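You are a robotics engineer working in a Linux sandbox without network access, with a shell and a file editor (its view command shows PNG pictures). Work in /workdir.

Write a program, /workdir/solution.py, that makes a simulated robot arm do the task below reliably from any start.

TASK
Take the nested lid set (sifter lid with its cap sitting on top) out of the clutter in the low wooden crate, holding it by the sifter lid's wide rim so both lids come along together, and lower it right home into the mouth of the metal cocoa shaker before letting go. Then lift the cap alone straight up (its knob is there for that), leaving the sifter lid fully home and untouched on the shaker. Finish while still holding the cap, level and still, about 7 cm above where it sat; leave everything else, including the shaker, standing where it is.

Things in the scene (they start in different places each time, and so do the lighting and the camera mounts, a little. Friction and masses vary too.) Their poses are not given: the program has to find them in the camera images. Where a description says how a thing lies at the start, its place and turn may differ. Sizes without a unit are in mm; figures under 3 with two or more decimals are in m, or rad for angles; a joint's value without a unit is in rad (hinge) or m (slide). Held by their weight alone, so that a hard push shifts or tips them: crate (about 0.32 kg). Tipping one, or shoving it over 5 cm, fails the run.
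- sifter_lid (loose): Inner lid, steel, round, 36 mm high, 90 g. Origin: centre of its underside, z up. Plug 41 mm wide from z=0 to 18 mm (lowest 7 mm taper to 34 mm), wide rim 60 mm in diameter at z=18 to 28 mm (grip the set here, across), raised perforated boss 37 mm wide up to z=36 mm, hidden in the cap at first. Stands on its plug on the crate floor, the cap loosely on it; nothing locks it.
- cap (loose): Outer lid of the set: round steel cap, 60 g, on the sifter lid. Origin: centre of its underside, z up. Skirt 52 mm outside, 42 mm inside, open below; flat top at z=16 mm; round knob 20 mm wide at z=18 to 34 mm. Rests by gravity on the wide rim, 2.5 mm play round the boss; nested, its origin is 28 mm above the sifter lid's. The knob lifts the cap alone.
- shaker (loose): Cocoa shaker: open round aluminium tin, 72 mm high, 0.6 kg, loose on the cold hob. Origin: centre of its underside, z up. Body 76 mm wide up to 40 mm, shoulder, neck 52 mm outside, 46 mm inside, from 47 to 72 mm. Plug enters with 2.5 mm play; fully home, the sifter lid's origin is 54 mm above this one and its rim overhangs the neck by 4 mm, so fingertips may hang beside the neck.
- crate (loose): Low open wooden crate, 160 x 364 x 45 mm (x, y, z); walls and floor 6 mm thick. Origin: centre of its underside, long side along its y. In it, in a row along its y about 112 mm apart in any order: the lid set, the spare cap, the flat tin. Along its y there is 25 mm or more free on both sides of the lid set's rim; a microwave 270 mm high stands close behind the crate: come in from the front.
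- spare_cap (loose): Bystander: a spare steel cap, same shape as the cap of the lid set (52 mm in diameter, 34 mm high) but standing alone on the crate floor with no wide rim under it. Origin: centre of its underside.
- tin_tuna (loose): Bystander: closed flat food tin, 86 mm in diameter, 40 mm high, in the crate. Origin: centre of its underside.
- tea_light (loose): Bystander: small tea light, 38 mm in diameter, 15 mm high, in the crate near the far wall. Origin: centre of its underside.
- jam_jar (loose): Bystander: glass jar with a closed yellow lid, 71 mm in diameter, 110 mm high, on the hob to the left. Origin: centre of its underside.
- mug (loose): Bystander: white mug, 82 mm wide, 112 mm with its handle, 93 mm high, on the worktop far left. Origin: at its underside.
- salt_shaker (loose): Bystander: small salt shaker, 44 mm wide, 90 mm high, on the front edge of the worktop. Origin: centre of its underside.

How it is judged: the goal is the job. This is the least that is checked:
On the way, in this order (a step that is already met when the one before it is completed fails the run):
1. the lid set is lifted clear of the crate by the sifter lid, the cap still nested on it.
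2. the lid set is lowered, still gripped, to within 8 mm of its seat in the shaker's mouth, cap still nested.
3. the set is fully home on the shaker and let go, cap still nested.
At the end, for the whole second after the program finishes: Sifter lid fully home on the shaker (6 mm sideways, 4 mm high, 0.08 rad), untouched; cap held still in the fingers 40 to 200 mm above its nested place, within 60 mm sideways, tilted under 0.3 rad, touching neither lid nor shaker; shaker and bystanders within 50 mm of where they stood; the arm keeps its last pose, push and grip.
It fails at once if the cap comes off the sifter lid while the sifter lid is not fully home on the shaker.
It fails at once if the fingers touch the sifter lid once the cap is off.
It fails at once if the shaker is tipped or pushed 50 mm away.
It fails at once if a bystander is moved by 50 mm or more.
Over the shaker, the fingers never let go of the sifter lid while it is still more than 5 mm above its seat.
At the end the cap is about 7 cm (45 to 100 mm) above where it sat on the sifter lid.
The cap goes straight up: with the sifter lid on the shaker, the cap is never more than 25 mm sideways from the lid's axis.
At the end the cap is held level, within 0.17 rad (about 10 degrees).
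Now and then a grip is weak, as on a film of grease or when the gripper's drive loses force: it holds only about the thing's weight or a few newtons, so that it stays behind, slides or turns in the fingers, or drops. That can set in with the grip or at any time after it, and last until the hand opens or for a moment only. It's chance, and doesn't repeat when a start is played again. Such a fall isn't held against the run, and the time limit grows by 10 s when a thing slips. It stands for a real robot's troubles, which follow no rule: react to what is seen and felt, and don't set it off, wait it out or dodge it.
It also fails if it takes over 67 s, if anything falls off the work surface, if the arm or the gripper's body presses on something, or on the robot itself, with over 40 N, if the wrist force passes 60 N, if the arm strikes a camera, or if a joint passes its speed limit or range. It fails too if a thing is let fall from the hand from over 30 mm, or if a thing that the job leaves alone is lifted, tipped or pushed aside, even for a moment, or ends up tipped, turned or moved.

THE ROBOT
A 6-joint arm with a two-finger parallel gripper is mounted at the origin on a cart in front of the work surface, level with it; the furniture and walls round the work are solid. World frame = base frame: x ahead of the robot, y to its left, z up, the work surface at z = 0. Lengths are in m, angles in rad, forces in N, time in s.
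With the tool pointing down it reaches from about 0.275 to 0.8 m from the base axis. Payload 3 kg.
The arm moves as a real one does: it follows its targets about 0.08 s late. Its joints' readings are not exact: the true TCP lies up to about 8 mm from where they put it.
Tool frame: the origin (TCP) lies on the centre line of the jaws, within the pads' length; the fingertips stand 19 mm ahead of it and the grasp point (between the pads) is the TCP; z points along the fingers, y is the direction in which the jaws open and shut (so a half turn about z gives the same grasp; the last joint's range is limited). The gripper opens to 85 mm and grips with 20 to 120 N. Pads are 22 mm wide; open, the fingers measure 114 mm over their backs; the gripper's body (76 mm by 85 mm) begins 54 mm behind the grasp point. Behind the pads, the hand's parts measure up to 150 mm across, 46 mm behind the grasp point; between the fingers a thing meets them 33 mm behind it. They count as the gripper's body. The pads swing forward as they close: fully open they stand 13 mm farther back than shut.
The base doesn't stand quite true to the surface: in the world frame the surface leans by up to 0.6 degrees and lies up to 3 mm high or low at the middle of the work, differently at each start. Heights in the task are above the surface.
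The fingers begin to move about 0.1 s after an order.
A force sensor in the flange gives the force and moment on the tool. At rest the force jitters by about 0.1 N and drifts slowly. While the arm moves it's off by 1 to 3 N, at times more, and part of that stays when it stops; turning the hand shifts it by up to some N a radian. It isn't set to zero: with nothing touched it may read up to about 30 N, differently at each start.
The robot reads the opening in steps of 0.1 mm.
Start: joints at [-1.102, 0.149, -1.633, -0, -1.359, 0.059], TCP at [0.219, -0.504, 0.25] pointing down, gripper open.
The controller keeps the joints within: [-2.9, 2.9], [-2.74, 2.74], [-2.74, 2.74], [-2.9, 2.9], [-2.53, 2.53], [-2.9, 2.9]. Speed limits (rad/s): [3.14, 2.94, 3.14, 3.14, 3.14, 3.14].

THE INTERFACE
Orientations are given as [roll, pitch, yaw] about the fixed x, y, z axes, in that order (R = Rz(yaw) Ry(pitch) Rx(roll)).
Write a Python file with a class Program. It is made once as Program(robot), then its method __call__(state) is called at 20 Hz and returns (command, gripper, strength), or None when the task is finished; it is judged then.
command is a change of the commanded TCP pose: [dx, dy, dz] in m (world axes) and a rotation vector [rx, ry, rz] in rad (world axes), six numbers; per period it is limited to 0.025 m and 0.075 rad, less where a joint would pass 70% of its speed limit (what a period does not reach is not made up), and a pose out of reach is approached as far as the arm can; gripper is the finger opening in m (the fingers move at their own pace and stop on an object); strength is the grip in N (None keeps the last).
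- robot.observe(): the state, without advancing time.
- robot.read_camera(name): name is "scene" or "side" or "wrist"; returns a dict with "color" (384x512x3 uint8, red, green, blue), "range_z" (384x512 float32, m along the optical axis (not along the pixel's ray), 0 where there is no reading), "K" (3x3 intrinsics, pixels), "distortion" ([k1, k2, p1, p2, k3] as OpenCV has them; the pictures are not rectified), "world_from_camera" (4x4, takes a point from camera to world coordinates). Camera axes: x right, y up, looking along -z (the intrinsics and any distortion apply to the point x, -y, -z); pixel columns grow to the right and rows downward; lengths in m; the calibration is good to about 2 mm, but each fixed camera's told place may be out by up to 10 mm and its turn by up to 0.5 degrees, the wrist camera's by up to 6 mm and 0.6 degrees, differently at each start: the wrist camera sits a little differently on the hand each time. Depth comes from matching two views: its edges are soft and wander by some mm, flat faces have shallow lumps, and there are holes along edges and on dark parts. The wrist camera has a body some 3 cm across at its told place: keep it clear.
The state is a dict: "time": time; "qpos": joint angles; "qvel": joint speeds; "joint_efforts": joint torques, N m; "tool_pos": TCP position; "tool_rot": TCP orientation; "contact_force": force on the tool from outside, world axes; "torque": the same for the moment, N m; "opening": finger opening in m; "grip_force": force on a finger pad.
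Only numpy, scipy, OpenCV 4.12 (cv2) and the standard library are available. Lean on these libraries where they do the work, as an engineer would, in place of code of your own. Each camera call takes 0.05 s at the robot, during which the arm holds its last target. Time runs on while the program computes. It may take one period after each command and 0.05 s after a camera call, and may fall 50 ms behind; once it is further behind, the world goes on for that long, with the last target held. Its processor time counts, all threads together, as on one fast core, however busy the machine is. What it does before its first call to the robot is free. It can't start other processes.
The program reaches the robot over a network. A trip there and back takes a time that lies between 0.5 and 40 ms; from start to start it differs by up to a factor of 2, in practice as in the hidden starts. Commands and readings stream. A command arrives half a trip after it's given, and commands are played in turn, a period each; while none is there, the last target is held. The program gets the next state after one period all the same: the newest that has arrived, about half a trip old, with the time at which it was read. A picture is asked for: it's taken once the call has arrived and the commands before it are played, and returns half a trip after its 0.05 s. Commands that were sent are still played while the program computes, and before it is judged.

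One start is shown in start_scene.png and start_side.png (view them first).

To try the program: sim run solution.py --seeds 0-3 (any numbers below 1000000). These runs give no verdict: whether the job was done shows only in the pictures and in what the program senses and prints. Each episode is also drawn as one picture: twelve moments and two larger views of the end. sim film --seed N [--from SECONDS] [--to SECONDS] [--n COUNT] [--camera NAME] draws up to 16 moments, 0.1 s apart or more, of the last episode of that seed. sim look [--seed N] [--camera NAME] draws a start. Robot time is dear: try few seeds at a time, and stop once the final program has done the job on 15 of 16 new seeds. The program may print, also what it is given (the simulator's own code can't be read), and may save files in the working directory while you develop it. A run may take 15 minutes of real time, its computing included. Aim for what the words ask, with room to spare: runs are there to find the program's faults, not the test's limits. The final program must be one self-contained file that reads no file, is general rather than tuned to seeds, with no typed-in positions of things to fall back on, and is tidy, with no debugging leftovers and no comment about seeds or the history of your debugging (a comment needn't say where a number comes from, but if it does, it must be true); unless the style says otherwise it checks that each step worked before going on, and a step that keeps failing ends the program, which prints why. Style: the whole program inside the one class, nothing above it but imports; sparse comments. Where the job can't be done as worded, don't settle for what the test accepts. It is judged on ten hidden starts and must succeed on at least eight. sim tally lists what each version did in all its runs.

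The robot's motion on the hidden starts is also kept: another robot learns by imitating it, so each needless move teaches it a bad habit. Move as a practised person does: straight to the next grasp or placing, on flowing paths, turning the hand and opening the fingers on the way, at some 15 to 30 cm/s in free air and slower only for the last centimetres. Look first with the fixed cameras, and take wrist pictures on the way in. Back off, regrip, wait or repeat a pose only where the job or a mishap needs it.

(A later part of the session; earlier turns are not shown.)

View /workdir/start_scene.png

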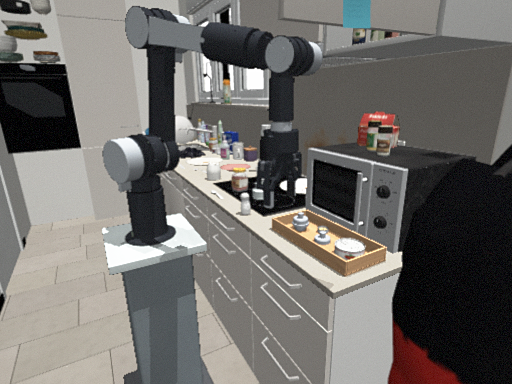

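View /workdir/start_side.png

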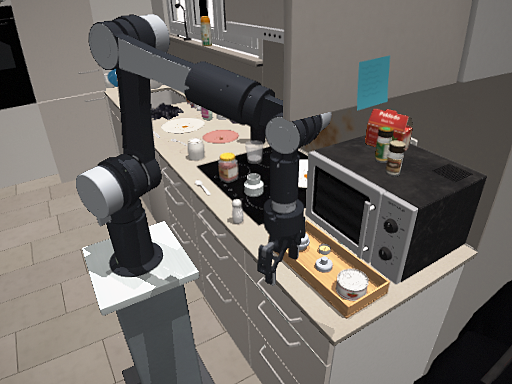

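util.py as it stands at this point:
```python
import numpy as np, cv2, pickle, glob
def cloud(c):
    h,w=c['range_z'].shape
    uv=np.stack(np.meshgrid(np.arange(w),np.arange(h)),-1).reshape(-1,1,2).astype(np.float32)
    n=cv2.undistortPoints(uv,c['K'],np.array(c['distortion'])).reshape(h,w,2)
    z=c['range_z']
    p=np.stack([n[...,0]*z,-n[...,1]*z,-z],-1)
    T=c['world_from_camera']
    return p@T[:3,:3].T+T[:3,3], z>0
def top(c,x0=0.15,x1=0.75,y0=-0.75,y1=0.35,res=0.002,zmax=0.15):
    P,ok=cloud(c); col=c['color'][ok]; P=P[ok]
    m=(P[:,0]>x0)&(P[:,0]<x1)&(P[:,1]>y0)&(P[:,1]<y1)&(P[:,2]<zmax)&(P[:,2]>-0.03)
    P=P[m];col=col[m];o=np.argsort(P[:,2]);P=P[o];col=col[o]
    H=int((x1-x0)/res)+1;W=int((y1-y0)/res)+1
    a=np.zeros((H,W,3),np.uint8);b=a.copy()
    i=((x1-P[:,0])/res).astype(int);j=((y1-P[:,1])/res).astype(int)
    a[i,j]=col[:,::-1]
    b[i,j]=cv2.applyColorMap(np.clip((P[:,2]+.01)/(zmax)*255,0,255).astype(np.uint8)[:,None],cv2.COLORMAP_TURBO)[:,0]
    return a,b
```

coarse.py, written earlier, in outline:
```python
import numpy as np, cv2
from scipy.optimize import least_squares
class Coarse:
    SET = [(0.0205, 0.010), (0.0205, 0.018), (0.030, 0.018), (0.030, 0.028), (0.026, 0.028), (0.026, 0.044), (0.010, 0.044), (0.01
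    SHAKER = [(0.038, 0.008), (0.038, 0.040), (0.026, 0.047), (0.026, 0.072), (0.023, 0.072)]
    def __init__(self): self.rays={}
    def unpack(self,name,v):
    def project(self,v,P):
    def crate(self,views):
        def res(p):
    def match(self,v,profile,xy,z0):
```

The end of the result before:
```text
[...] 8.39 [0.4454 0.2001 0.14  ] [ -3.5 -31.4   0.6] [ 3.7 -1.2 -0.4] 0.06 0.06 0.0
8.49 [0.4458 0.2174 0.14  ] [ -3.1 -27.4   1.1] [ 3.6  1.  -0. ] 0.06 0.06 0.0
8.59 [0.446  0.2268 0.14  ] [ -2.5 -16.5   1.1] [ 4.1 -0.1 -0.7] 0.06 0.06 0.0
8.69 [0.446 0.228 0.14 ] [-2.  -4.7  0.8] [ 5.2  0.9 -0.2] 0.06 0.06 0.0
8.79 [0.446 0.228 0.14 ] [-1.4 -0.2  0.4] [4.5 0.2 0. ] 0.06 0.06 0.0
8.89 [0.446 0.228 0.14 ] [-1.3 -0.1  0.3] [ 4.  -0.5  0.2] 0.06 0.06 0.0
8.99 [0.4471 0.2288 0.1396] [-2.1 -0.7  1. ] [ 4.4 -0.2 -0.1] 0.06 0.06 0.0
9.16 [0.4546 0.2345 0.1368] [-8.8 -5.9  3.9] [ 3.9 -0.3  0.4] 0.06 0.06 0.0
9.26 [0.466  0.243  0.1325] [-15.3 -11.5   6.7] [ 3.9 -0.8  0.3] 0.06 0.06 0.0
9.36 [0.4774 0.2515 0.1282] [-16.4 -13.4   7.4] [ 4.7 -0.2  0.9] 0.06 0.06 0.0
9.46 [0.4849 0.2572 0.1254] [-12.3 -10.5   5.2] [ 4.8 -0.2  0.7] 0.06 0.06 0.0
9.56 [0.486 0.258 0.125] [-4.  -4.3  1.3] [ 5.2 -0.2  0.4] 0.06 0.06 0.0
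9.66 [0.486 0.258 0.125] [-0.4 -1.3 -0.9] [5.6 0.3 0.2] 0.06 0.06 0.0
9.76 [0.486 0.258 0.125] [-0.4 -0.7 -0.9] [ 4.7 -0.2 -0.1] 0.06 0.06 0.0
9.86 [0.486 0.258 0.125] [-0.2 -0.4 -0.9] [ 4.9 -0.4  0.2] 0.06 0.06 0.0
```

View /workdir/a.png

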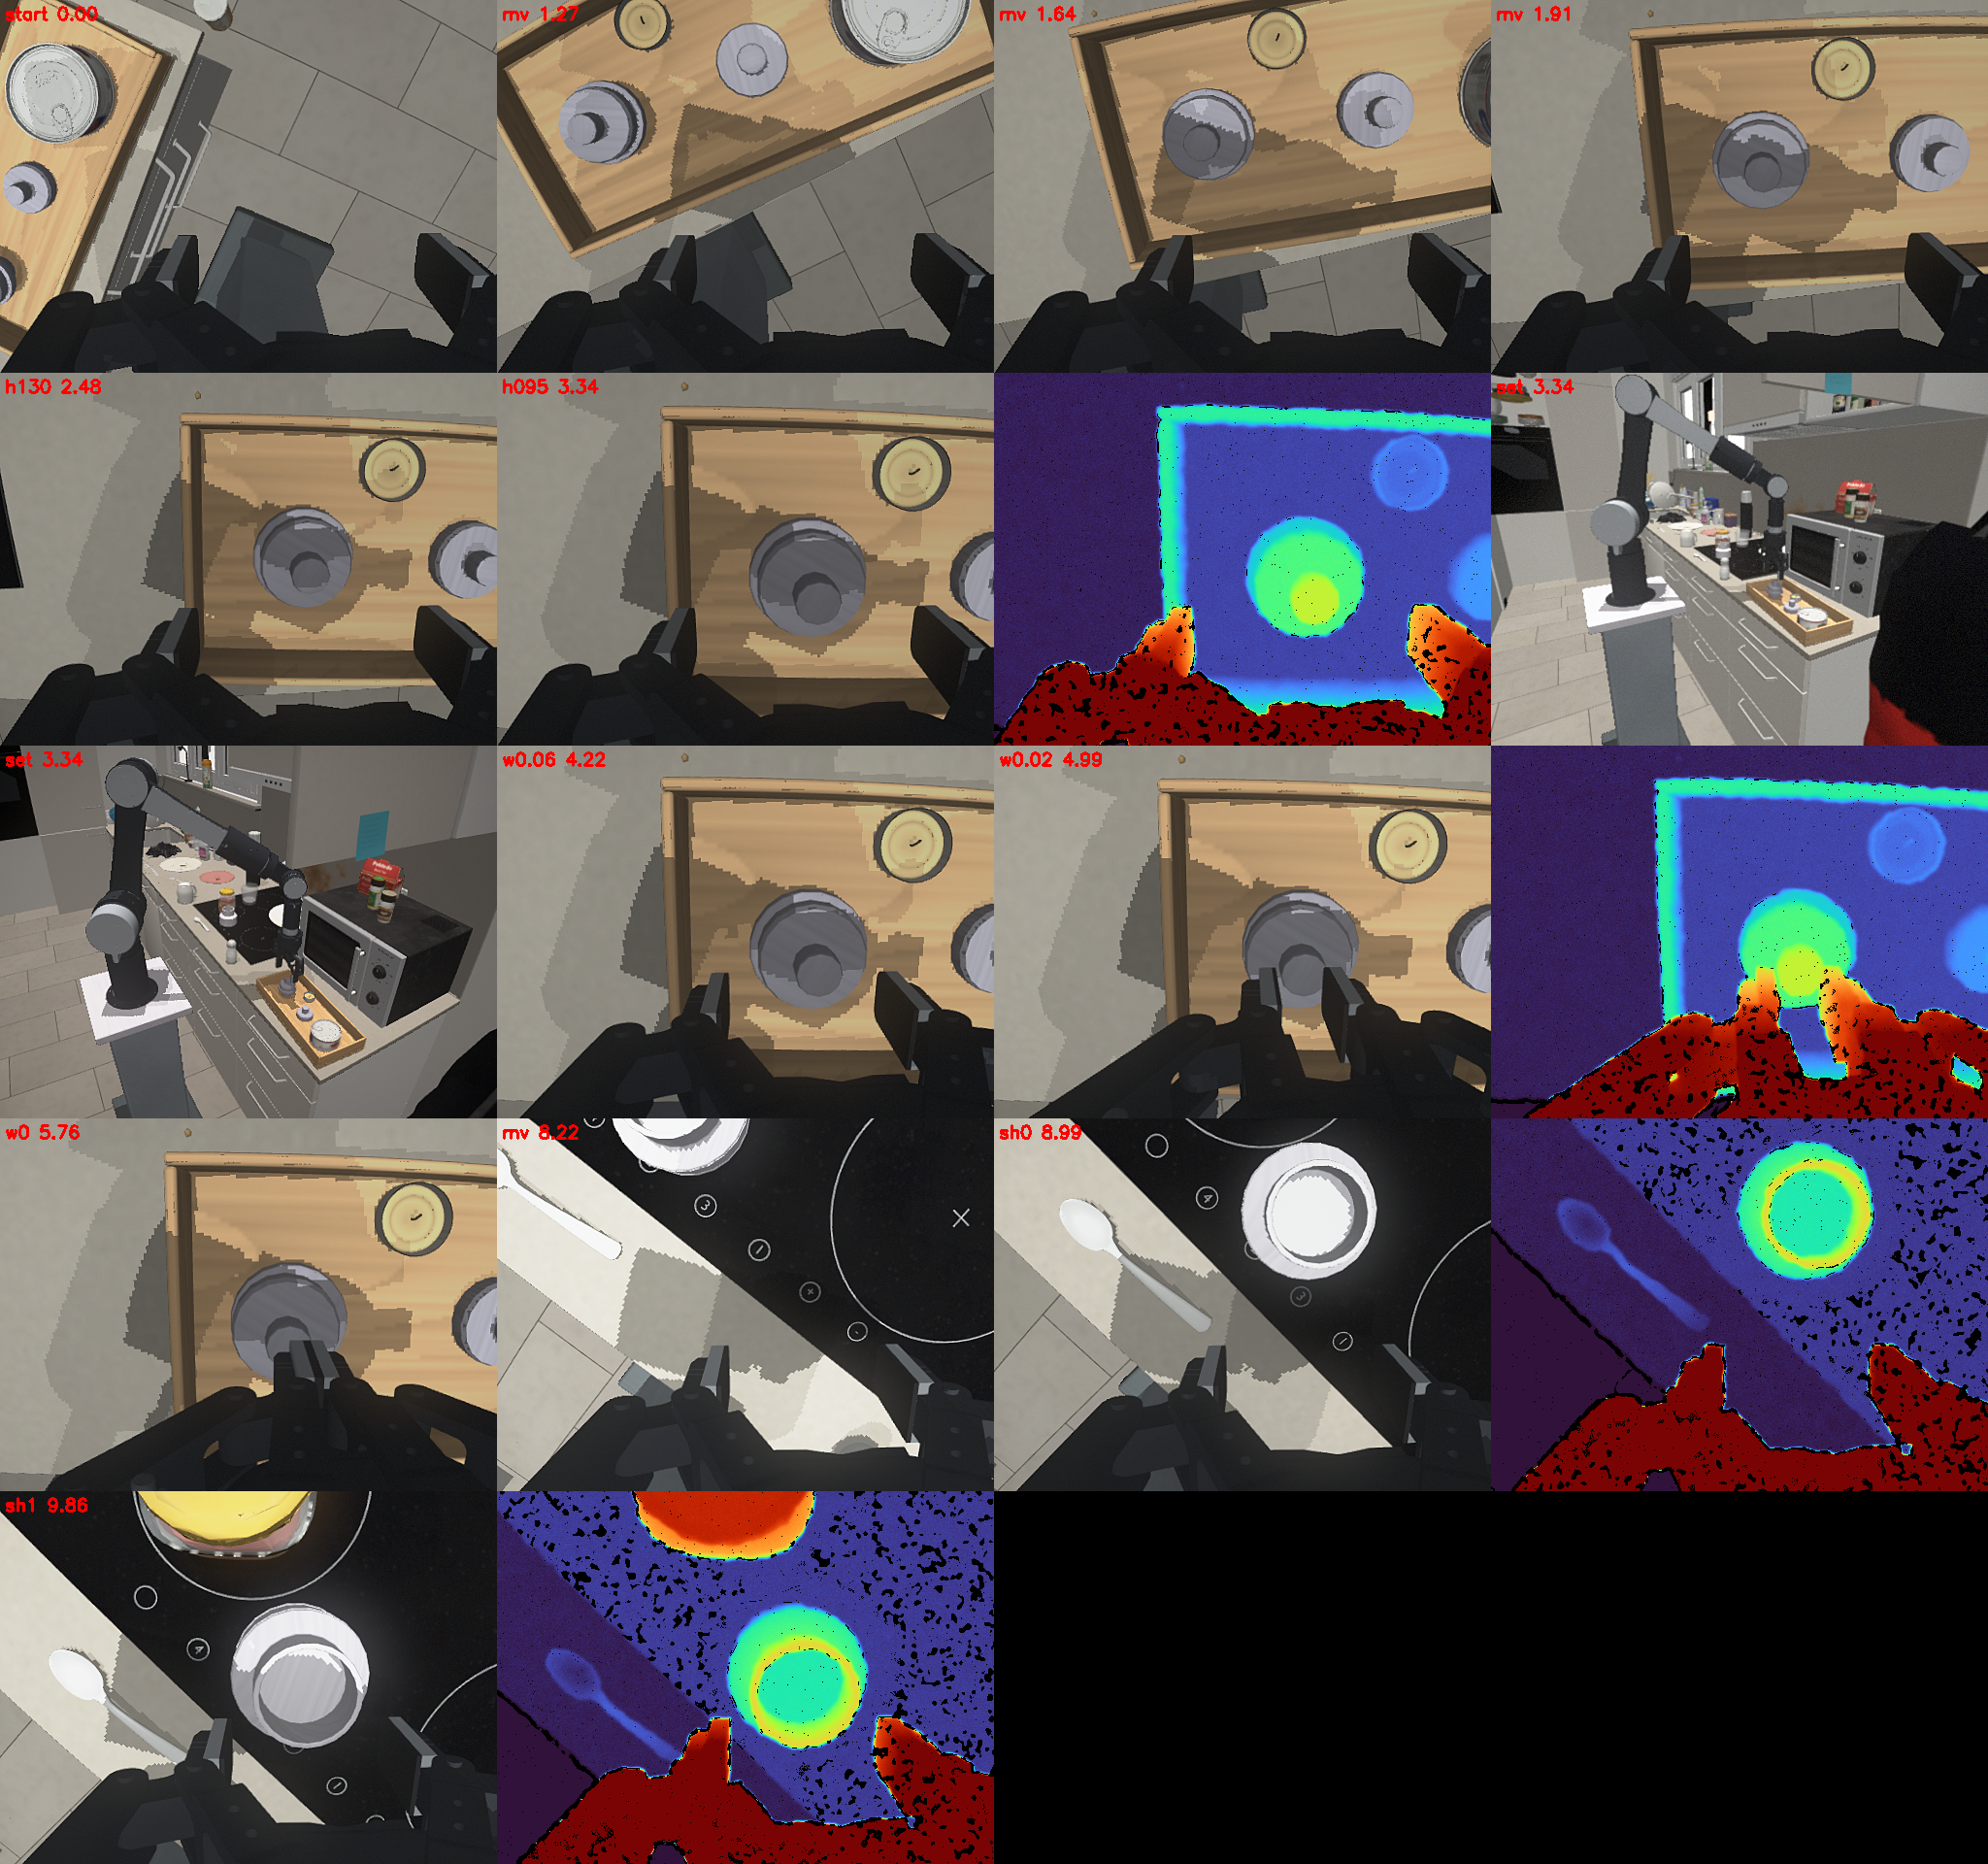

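```bash
cd /workdir; cat > v3.py <<'E'
from util import *
from scipy.spatial.transform import Rotation as Ro
np.set_printoptions(suppress=True,precision=5)
rows=[];cr=[]
for f in sorted(glob.glob('data/s??.pkl'))[4:12]:
    d=pickle.load(open(f,'rb'));st=d['st'];v=d['wrist']
    R=Ro.from_euler('xyz',st['tool_rot']).as_matrix()
    T=np.eye(4);T[:3,:3]=R;T[:3,3]=st['tool_pos'];M=np.linalg.inv(T)@v['world_from_camera']
    P,ok=cloud(v);Q=(P[ok]-st['tool_pos'])@R*1000;c=v['color'][ok]
    m=(Q[:,2]<25)&(Q[:,2]>-45)&(np.abs(Q[:,1])<70)&(np.abs(Q[:,0])<30);Q=Q[m];c=c[m]
    a=np.full((280,560+480,3),255,np.uint8)
    for g in range(-70,71,10): cv2.line(a,((g+70)*4,0),((g+70)*4,280),(255,200,200))
    for g in range(-40,21,10): cv2.line(a,(0,(g+45)*4),(1040,(g+45)*4),(255,200,200) if g else (0,0,255))
    for o in (560,800):
      for g in range(-20,21,10): cv2.line(a,(o+(g+30)*4,0),(o+(g+30)*4,280),(255,200,200) if g else (0,0,255))
    a[((Q[:,2]+45)*4).astype(int),((Q[:,1]+70)*4).astype(int)]=c
    a[((Q[:,2]+45)*4).astype(int),((Q[:,0]+30)*4+560+240*(Q[:,1]>0)).astype(int)]=c
    im=(np.sqrt(v['color'][230:370,120:512,::-1]/255.)*255).astype(np.uint8)
    rows.append(np.hstack([a,cv2.resize(im,(784,280),interpolation=cv2.INTER_NEAREST)]))
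print(M)
cv2.imwrite('a.png',np.vstack(rows[:6]))
E
python3 v3.py
```

View /workdir/a.png

```text
[[ 0.00124  0.96413  0.26544  0.06749]
 [ 1.      -0.00108 -0.00078 -0.02001]
 [-0.00046  0.26544 -0.96413 -0.12365]
 [ 0.       0.       0.       1.     ]]
```

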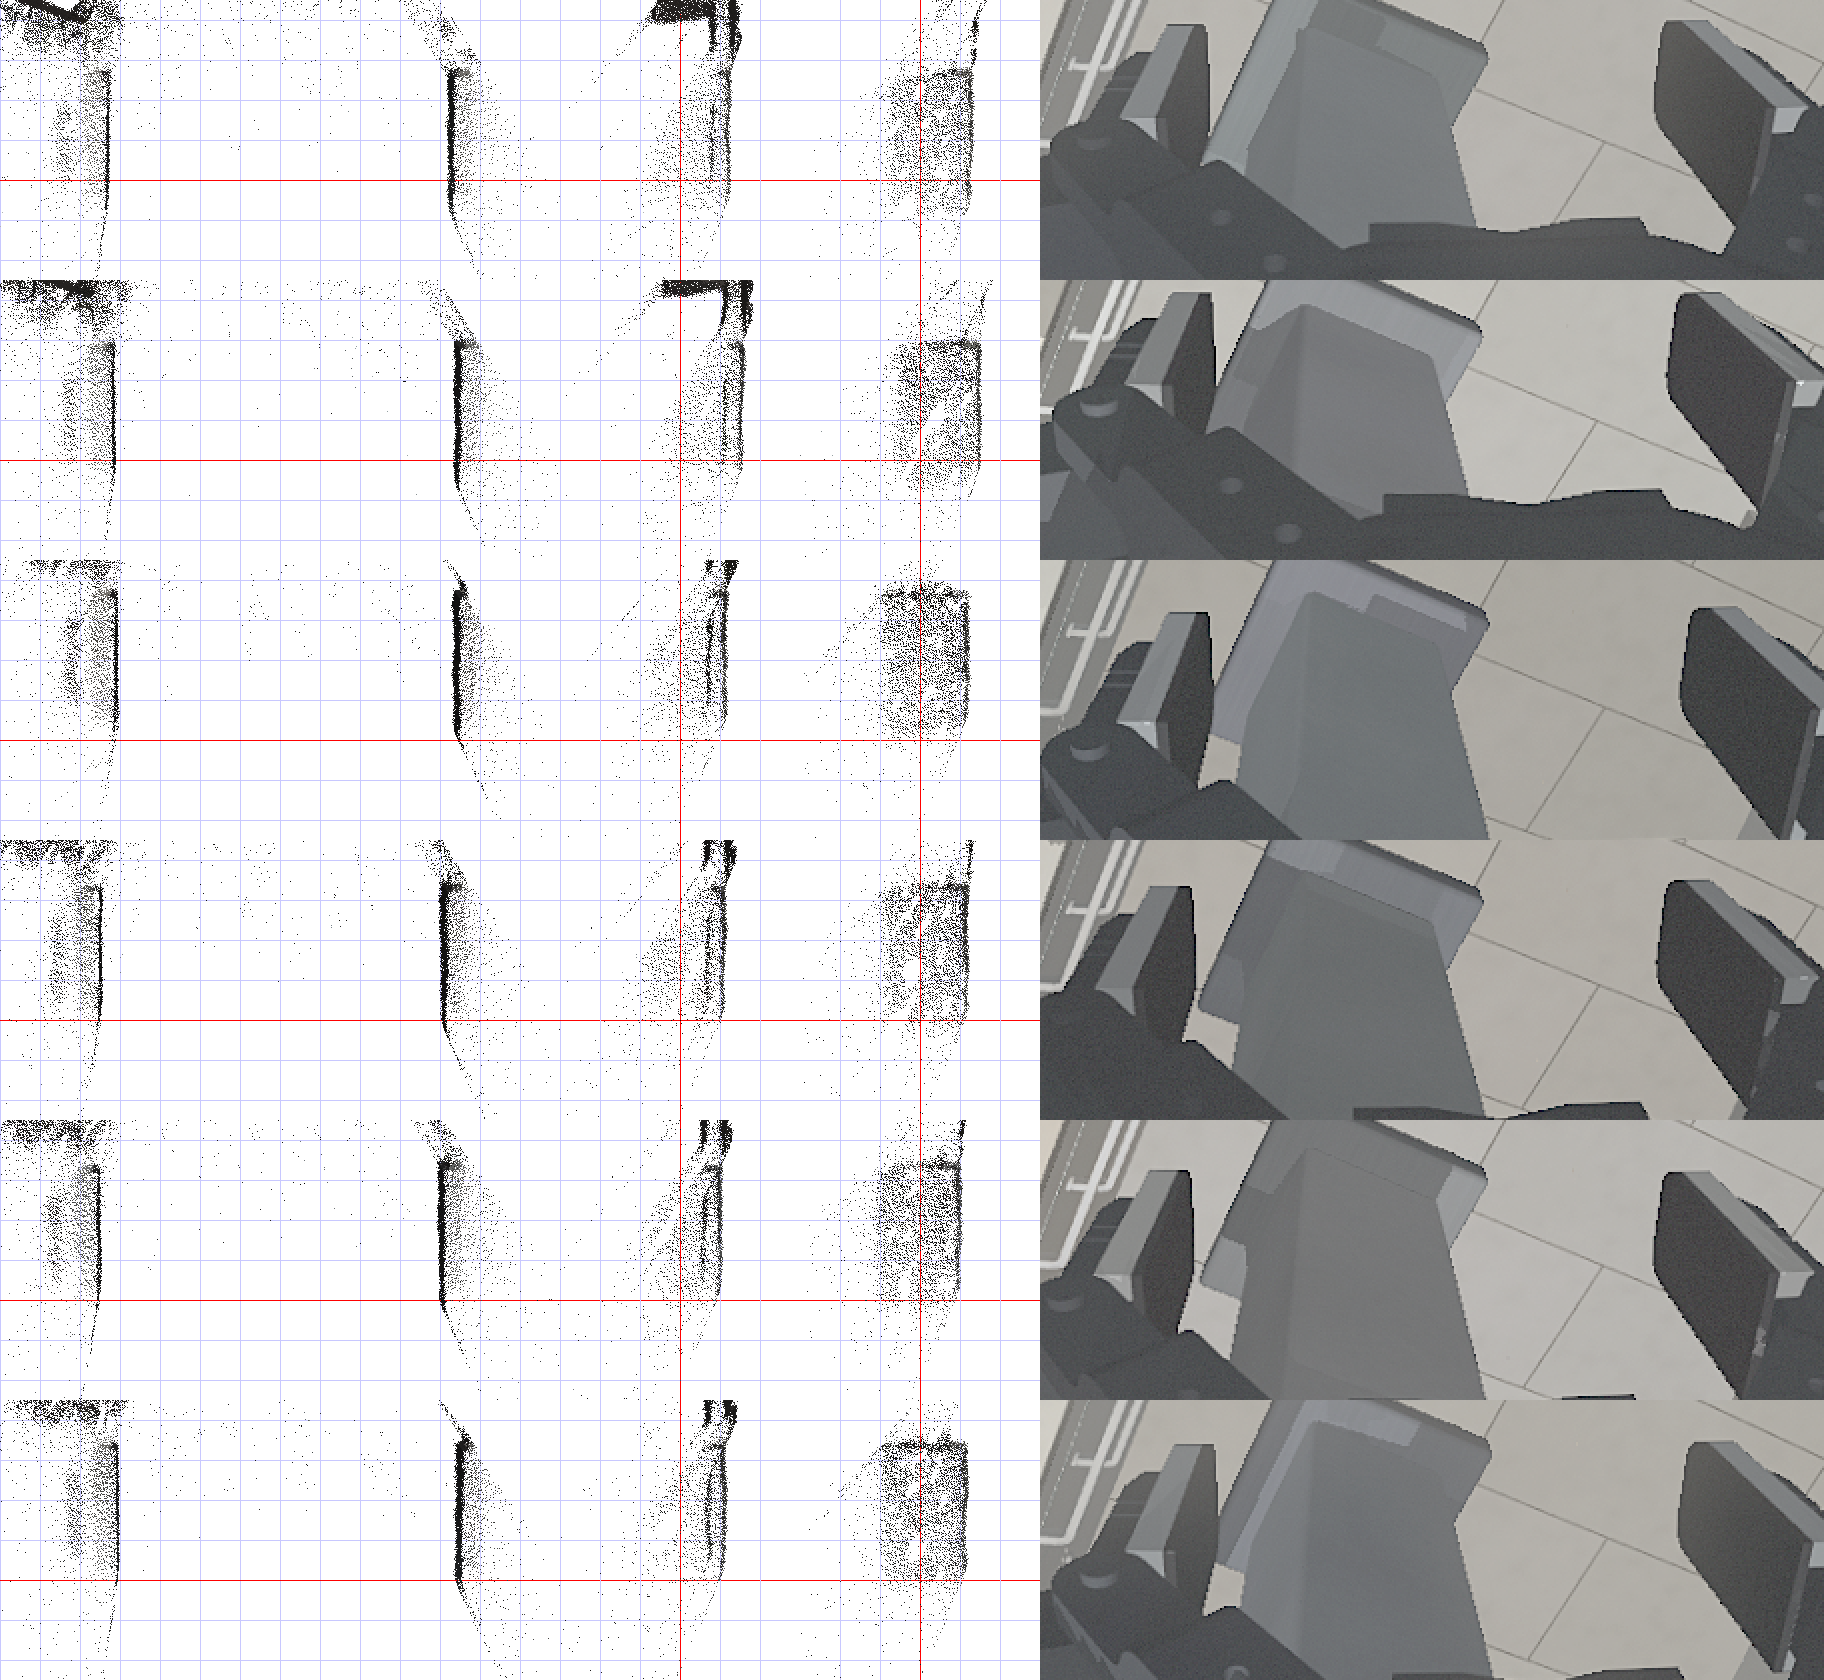

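```bash
cd /workdir; cat > fine.py <<'E'
from util import *
from scipy.spatial.transform import Rotation as Ro
from scipy.optimize import least_squares
import time
np.set_printoptions(suppress=True,precision=2,linewidth=200)
SET = np.array([(0.030, 0.018), (0.030, 0.028), (0.026, 0.028), (0.026, 0.044), (0.010, 0.044), (0.010, 0.062), (0.0, 0.062)])
SH = np.array([(0.038, 0.008), (0.038, 0.040), (0.026, 0.047), (0.026, 0.072), (0.023, 0.072),(0.023,0.047)])
def dist(prof,r,z):
    a=prof[:-1];d=np.diff(prof,axis=0);p=np.stack([r,z],-1)[:,None]-a
    t=np.clip((p*d).sum(-1)/(d*d).sum(-1),0,1)
    return np.sqrt(((p-t[...,None]*d)**2).sum(-1).min(1))
def fit(P,prof,c):
    for k in range(2):
        q=P-c;r=np.hypot(q[:,0],q[:,1])
        m=(r<prof[:,0].max()+0.008)&(q[:,2]>0.015)&(q[:,2]<prof[:,1].max()+0.008)
        if prof is SH and k: m&=r>0.019
        Q=P[m];Q=Q[::max(1,len(Q)//1500)]
        f=least_squares(lambda c:dist(prof,np.hypot(*(Q[:,:2]-c[:2]).T),Q[:,2]-c[2]),c,loss='cauchy',f_scale=0.003 if k==0 else 0.001,x_scale=0.001,max_nfev=30);c=f.x
    return c,np.mean(f.fun<0.0015)
def padcal(v,R,p,w):
    P,ok=cloud(v);Q=(P-p)@R*1000;w=w*500
    q=Q[ok];q=q[(q[:,2]>-24)&(q[:,2]<-4)&(np.abs(q[:,0])<20)&(np.abs(np.abs(q[:,1])-w)<15)]
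    def mode(a,s=0.7):
        h,e=np.histogram(a,np.arange(a.min(),a.max()+.25,.25));from scipy.ndimage import gaussian_filter1d as g;m=e[g(h*1.,2).argmax()]
        for i in range(5): m=a[np.abs(a-m)<s].mean()
        return m
    L,Rr=q[q[:,1]<0],q[q[:,1]>0]
    yl,yr=mode(L[:,1]),mode(Rr[:,1])
    xl=mode(L[(L[:,1]<yl-1.5)&(L[:,1]>yl-5.5),0]);xr=mode(Rr[(Rr[:,1]>yr+1.5)&(Rr[:,1]<yr+5.5),0])
    q=Q[ok];zs=[]
    for s,y,x in((-1,yl,xl),(1,yr,xr)):
        m=(s*(q[:,1]-y)>0.5)&(s*(q[:,1]-y)<5)&(q[:,0]<x-0.7)&(q[:,0]>x-5)&(q[:,2]>-41)&(q[:,2]<-22);zs.append(mode(q[m,2],1.2) if m.sum()>3 else np.nan)
    from coarse import Coarse
    g=cv2.cvtColor(v['color'],cv2.COLOR_RGB2GRAY).astype(np.float32)
    for s,y,x in((-1,yl,xl),(1,yr,xr)):
        z=np.arange(-3,15,0.1)
        M=np.stack(np.broadcast_arrays(x,y+s*np.linspace(1,5,8)[:,None],z),-1)/1000@R.T+p
        u,vv,_=Coarse().project(v,M);pr=cv2.remap(g,u.astype('f'),vv.astype('f'),cv2.INTER_LINEAR).mean(0)
        d=np.convolve(np.abs(np.gradient(pr)),np.hanning(15),'same');zs.append(z[d.argmax()])
    return np.array([xl,xr,(yl+yr)/2,yr-yl-2*w,*zs,zs[2]-zs[0],zs[3]-zs[1]])
if __name__=='__main__':
  for f in sorted(glob.glob('data/s??.pkl')):
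    d=pickle.load(open(f,'rb'));st=d['st']
    print(f,padcal(d['wrist'],Ro.from_euler('xyz',st['tool_rot']).as_matrix(),st['tool_pos'],st['opening']))
  ims=[]
  for f,c0 in(('m0',(0.451,-0.436,0.006)),('m4',(0.442,-0.249,0.006))):
    log,pics=pickle.load(open('data/%s.pkl'%f,'rb'))
    for tag,n,v,s0,s1 in pics:
        if n!='wrist' or tag in('start','w0','w0.02'):continue
        prof=SET
        if s0['time']>7:
            if f=='m0':continue
            prof=SH;c0=(0.486,0.258,0.004)
        P,ok=cloud(v);P=P[ok];t=time.time();c,q=fit(P,prof,np.array(c0))
        print(f,tag,c*1000,q.round(2),round(time.time()-t,3), padcal(v,Ro.from_euler('xyz',s1['tool_rot']).as_matrix(),s1['tool_pos'],s1['opening']) if tag[0]=='h' else '')
        if tag in('h095','sh0','sh1'):
            a=np.full((800,450,3),255,np.uint8);q=(P-c)*10000;r=np.hypot(q[:,0],q[:,1]);m=(r<449)&(q[:,2]>-30)&(q[:,2]<769)
            a[(769-q[m,2]).astype(int),r[m].astype(int)]=0
            cv2.polylines(a,[np.c_[prof[:,0]*1e4,769-prof[:,1]*1e4].astype(np.int32)],False,(0,0,255));ims.append(a)
  cv2.imwrite('a.png',np.hstack(ims))
E
python3 fine.py
```

View /workdir/a.png

```text
data/s00.pkl [  8.91   9.44  -4.16  -0.25 -33.05 -32.98   0.3    0.2   33.35  33.18]
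data/s01.pkl [  8.21   8.38   1.83  -0.18 -34.19 -33.31  -0.5    0.4   33.69  33.71]
data/s02.pkl [ 11.55  11.59   0.03   0.34 -34.18 -33.85  -1.3   -0.5   32.88  33.35]
data/s03.pkl [  7.28   6.96   0.45  -0.23 -31.15 -31.87   2.2    1.7   33.35  33.57]
data/s04.pkl [ 12.02  12.71  -0.13   0.45 -26.63 -26.65   7.2    6.8   33.83  33.45]
data/s05.pkl [ 15.34  14.69   1.38   0.79 -28.69 -28.82   4.8    5.7   33.49  34.52]
data/s06.pkl [ 11.18  11.69   1.58  -0.19 -36.62 -36.4   -2.8   -2.6   33.82  33.8 ]
data/s07.pkl [ 10.8   11.49  -1.99   0.57 -32.74 -33.19   0.3    0.6   33.04  33.79]
data/s08.pkl [  9.97   9.69  -2.41   0.36 -32.8  -33.45   0.5   -0.4   33.3   33.05]
data/s09.pkl [ 11.    11.1    2.09   0.07 -33.49 -33.7    0.8    0.6   34.29  34.3 ]
data/s10.pkl [  7.95   8.28  -3.84  -0.14 -29.37 -28.98   4.     4.4   33.37  33.38]
data/s11.pkl [  6.51   6.59   1.38   0.26 -29.59 -30.52   3.8    3.3   33.39  33.82]
data/s12.pkl [ 13.34  13.15  -0.56  -0.06 -35.67 -35.4   -2.7   -2.3   32.97  33.1 ]
data/s13.pkl [ 11.09  11.12   2.63   0.   -34.56 -35.01  -1.    -1.5   33.56  33.51]
data/s14.pkl [  9.06   8.99   1.18  -0.46 -33.65 -33.44   0.1    0.7   33.75  34.14]
data/s15.pkl [ 12.14  12.09  -5.45   0.02 -35.59 -35.21  -1.9   -1.5   33.69  33.71]
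m0 mv [ 445.7  -439.62   14.38] 0.92 0.081 
m0 mv [ 445.13 -440.27   14.1 ] 0.93 0.083 
m0 mv [ 445.31 -440.8    13.98] 0.92 0.081 
m0 h130 [ 445.18 -440.92   14.01] 0.93 0.096 [  8.33   8.43   1.81  -0.11 -33.93 -33.24  -0.5    0.5   33.43  33.74]
m0 h095 [ 445.44 -441.32   13.92] 0.95 0.082 [  8.29   8.45   1.82  -0.28 -34.09 -33.33   3.4    0.4   37.49  33.73]
m0 w0.06 [ 445.43 -441.2    13.89] 0.94 0.09 
m4 mv [ 448.77 -256.9     8.73] 0.92 0.083 
m4 mv [ 448.26 -256.66    8.68] 0.94 0.082 
m4 mv [ 447.94 -256.87    8.72] 0.93 0.102 
m4 h130 [ 447.57 -256.54    8.77] 0.94 0.061 [ 11.87  12.58  -0.14   0.55 -26.62 -26.39   7.4    7.1   34.02  33.49]
m4 h095 [ 447.69 -256.84    9.03] 0.94 0.095 [ 11.99  12.72  -0.2    0.51 -26.56 -26.59   6.3    6.9   32.86  33.49]
m4 w0.06 [ 447.74 -256.98    9.06] 0.93 0.09 
m4 mv [497.01 262.55   7.11] 0.93 0.066 
m4 sh0 [496.15 262.38   7.07] 0.74 0.093 
m4 sh1 [495.72 264.8    6.8 ] 0.73 0.163
```

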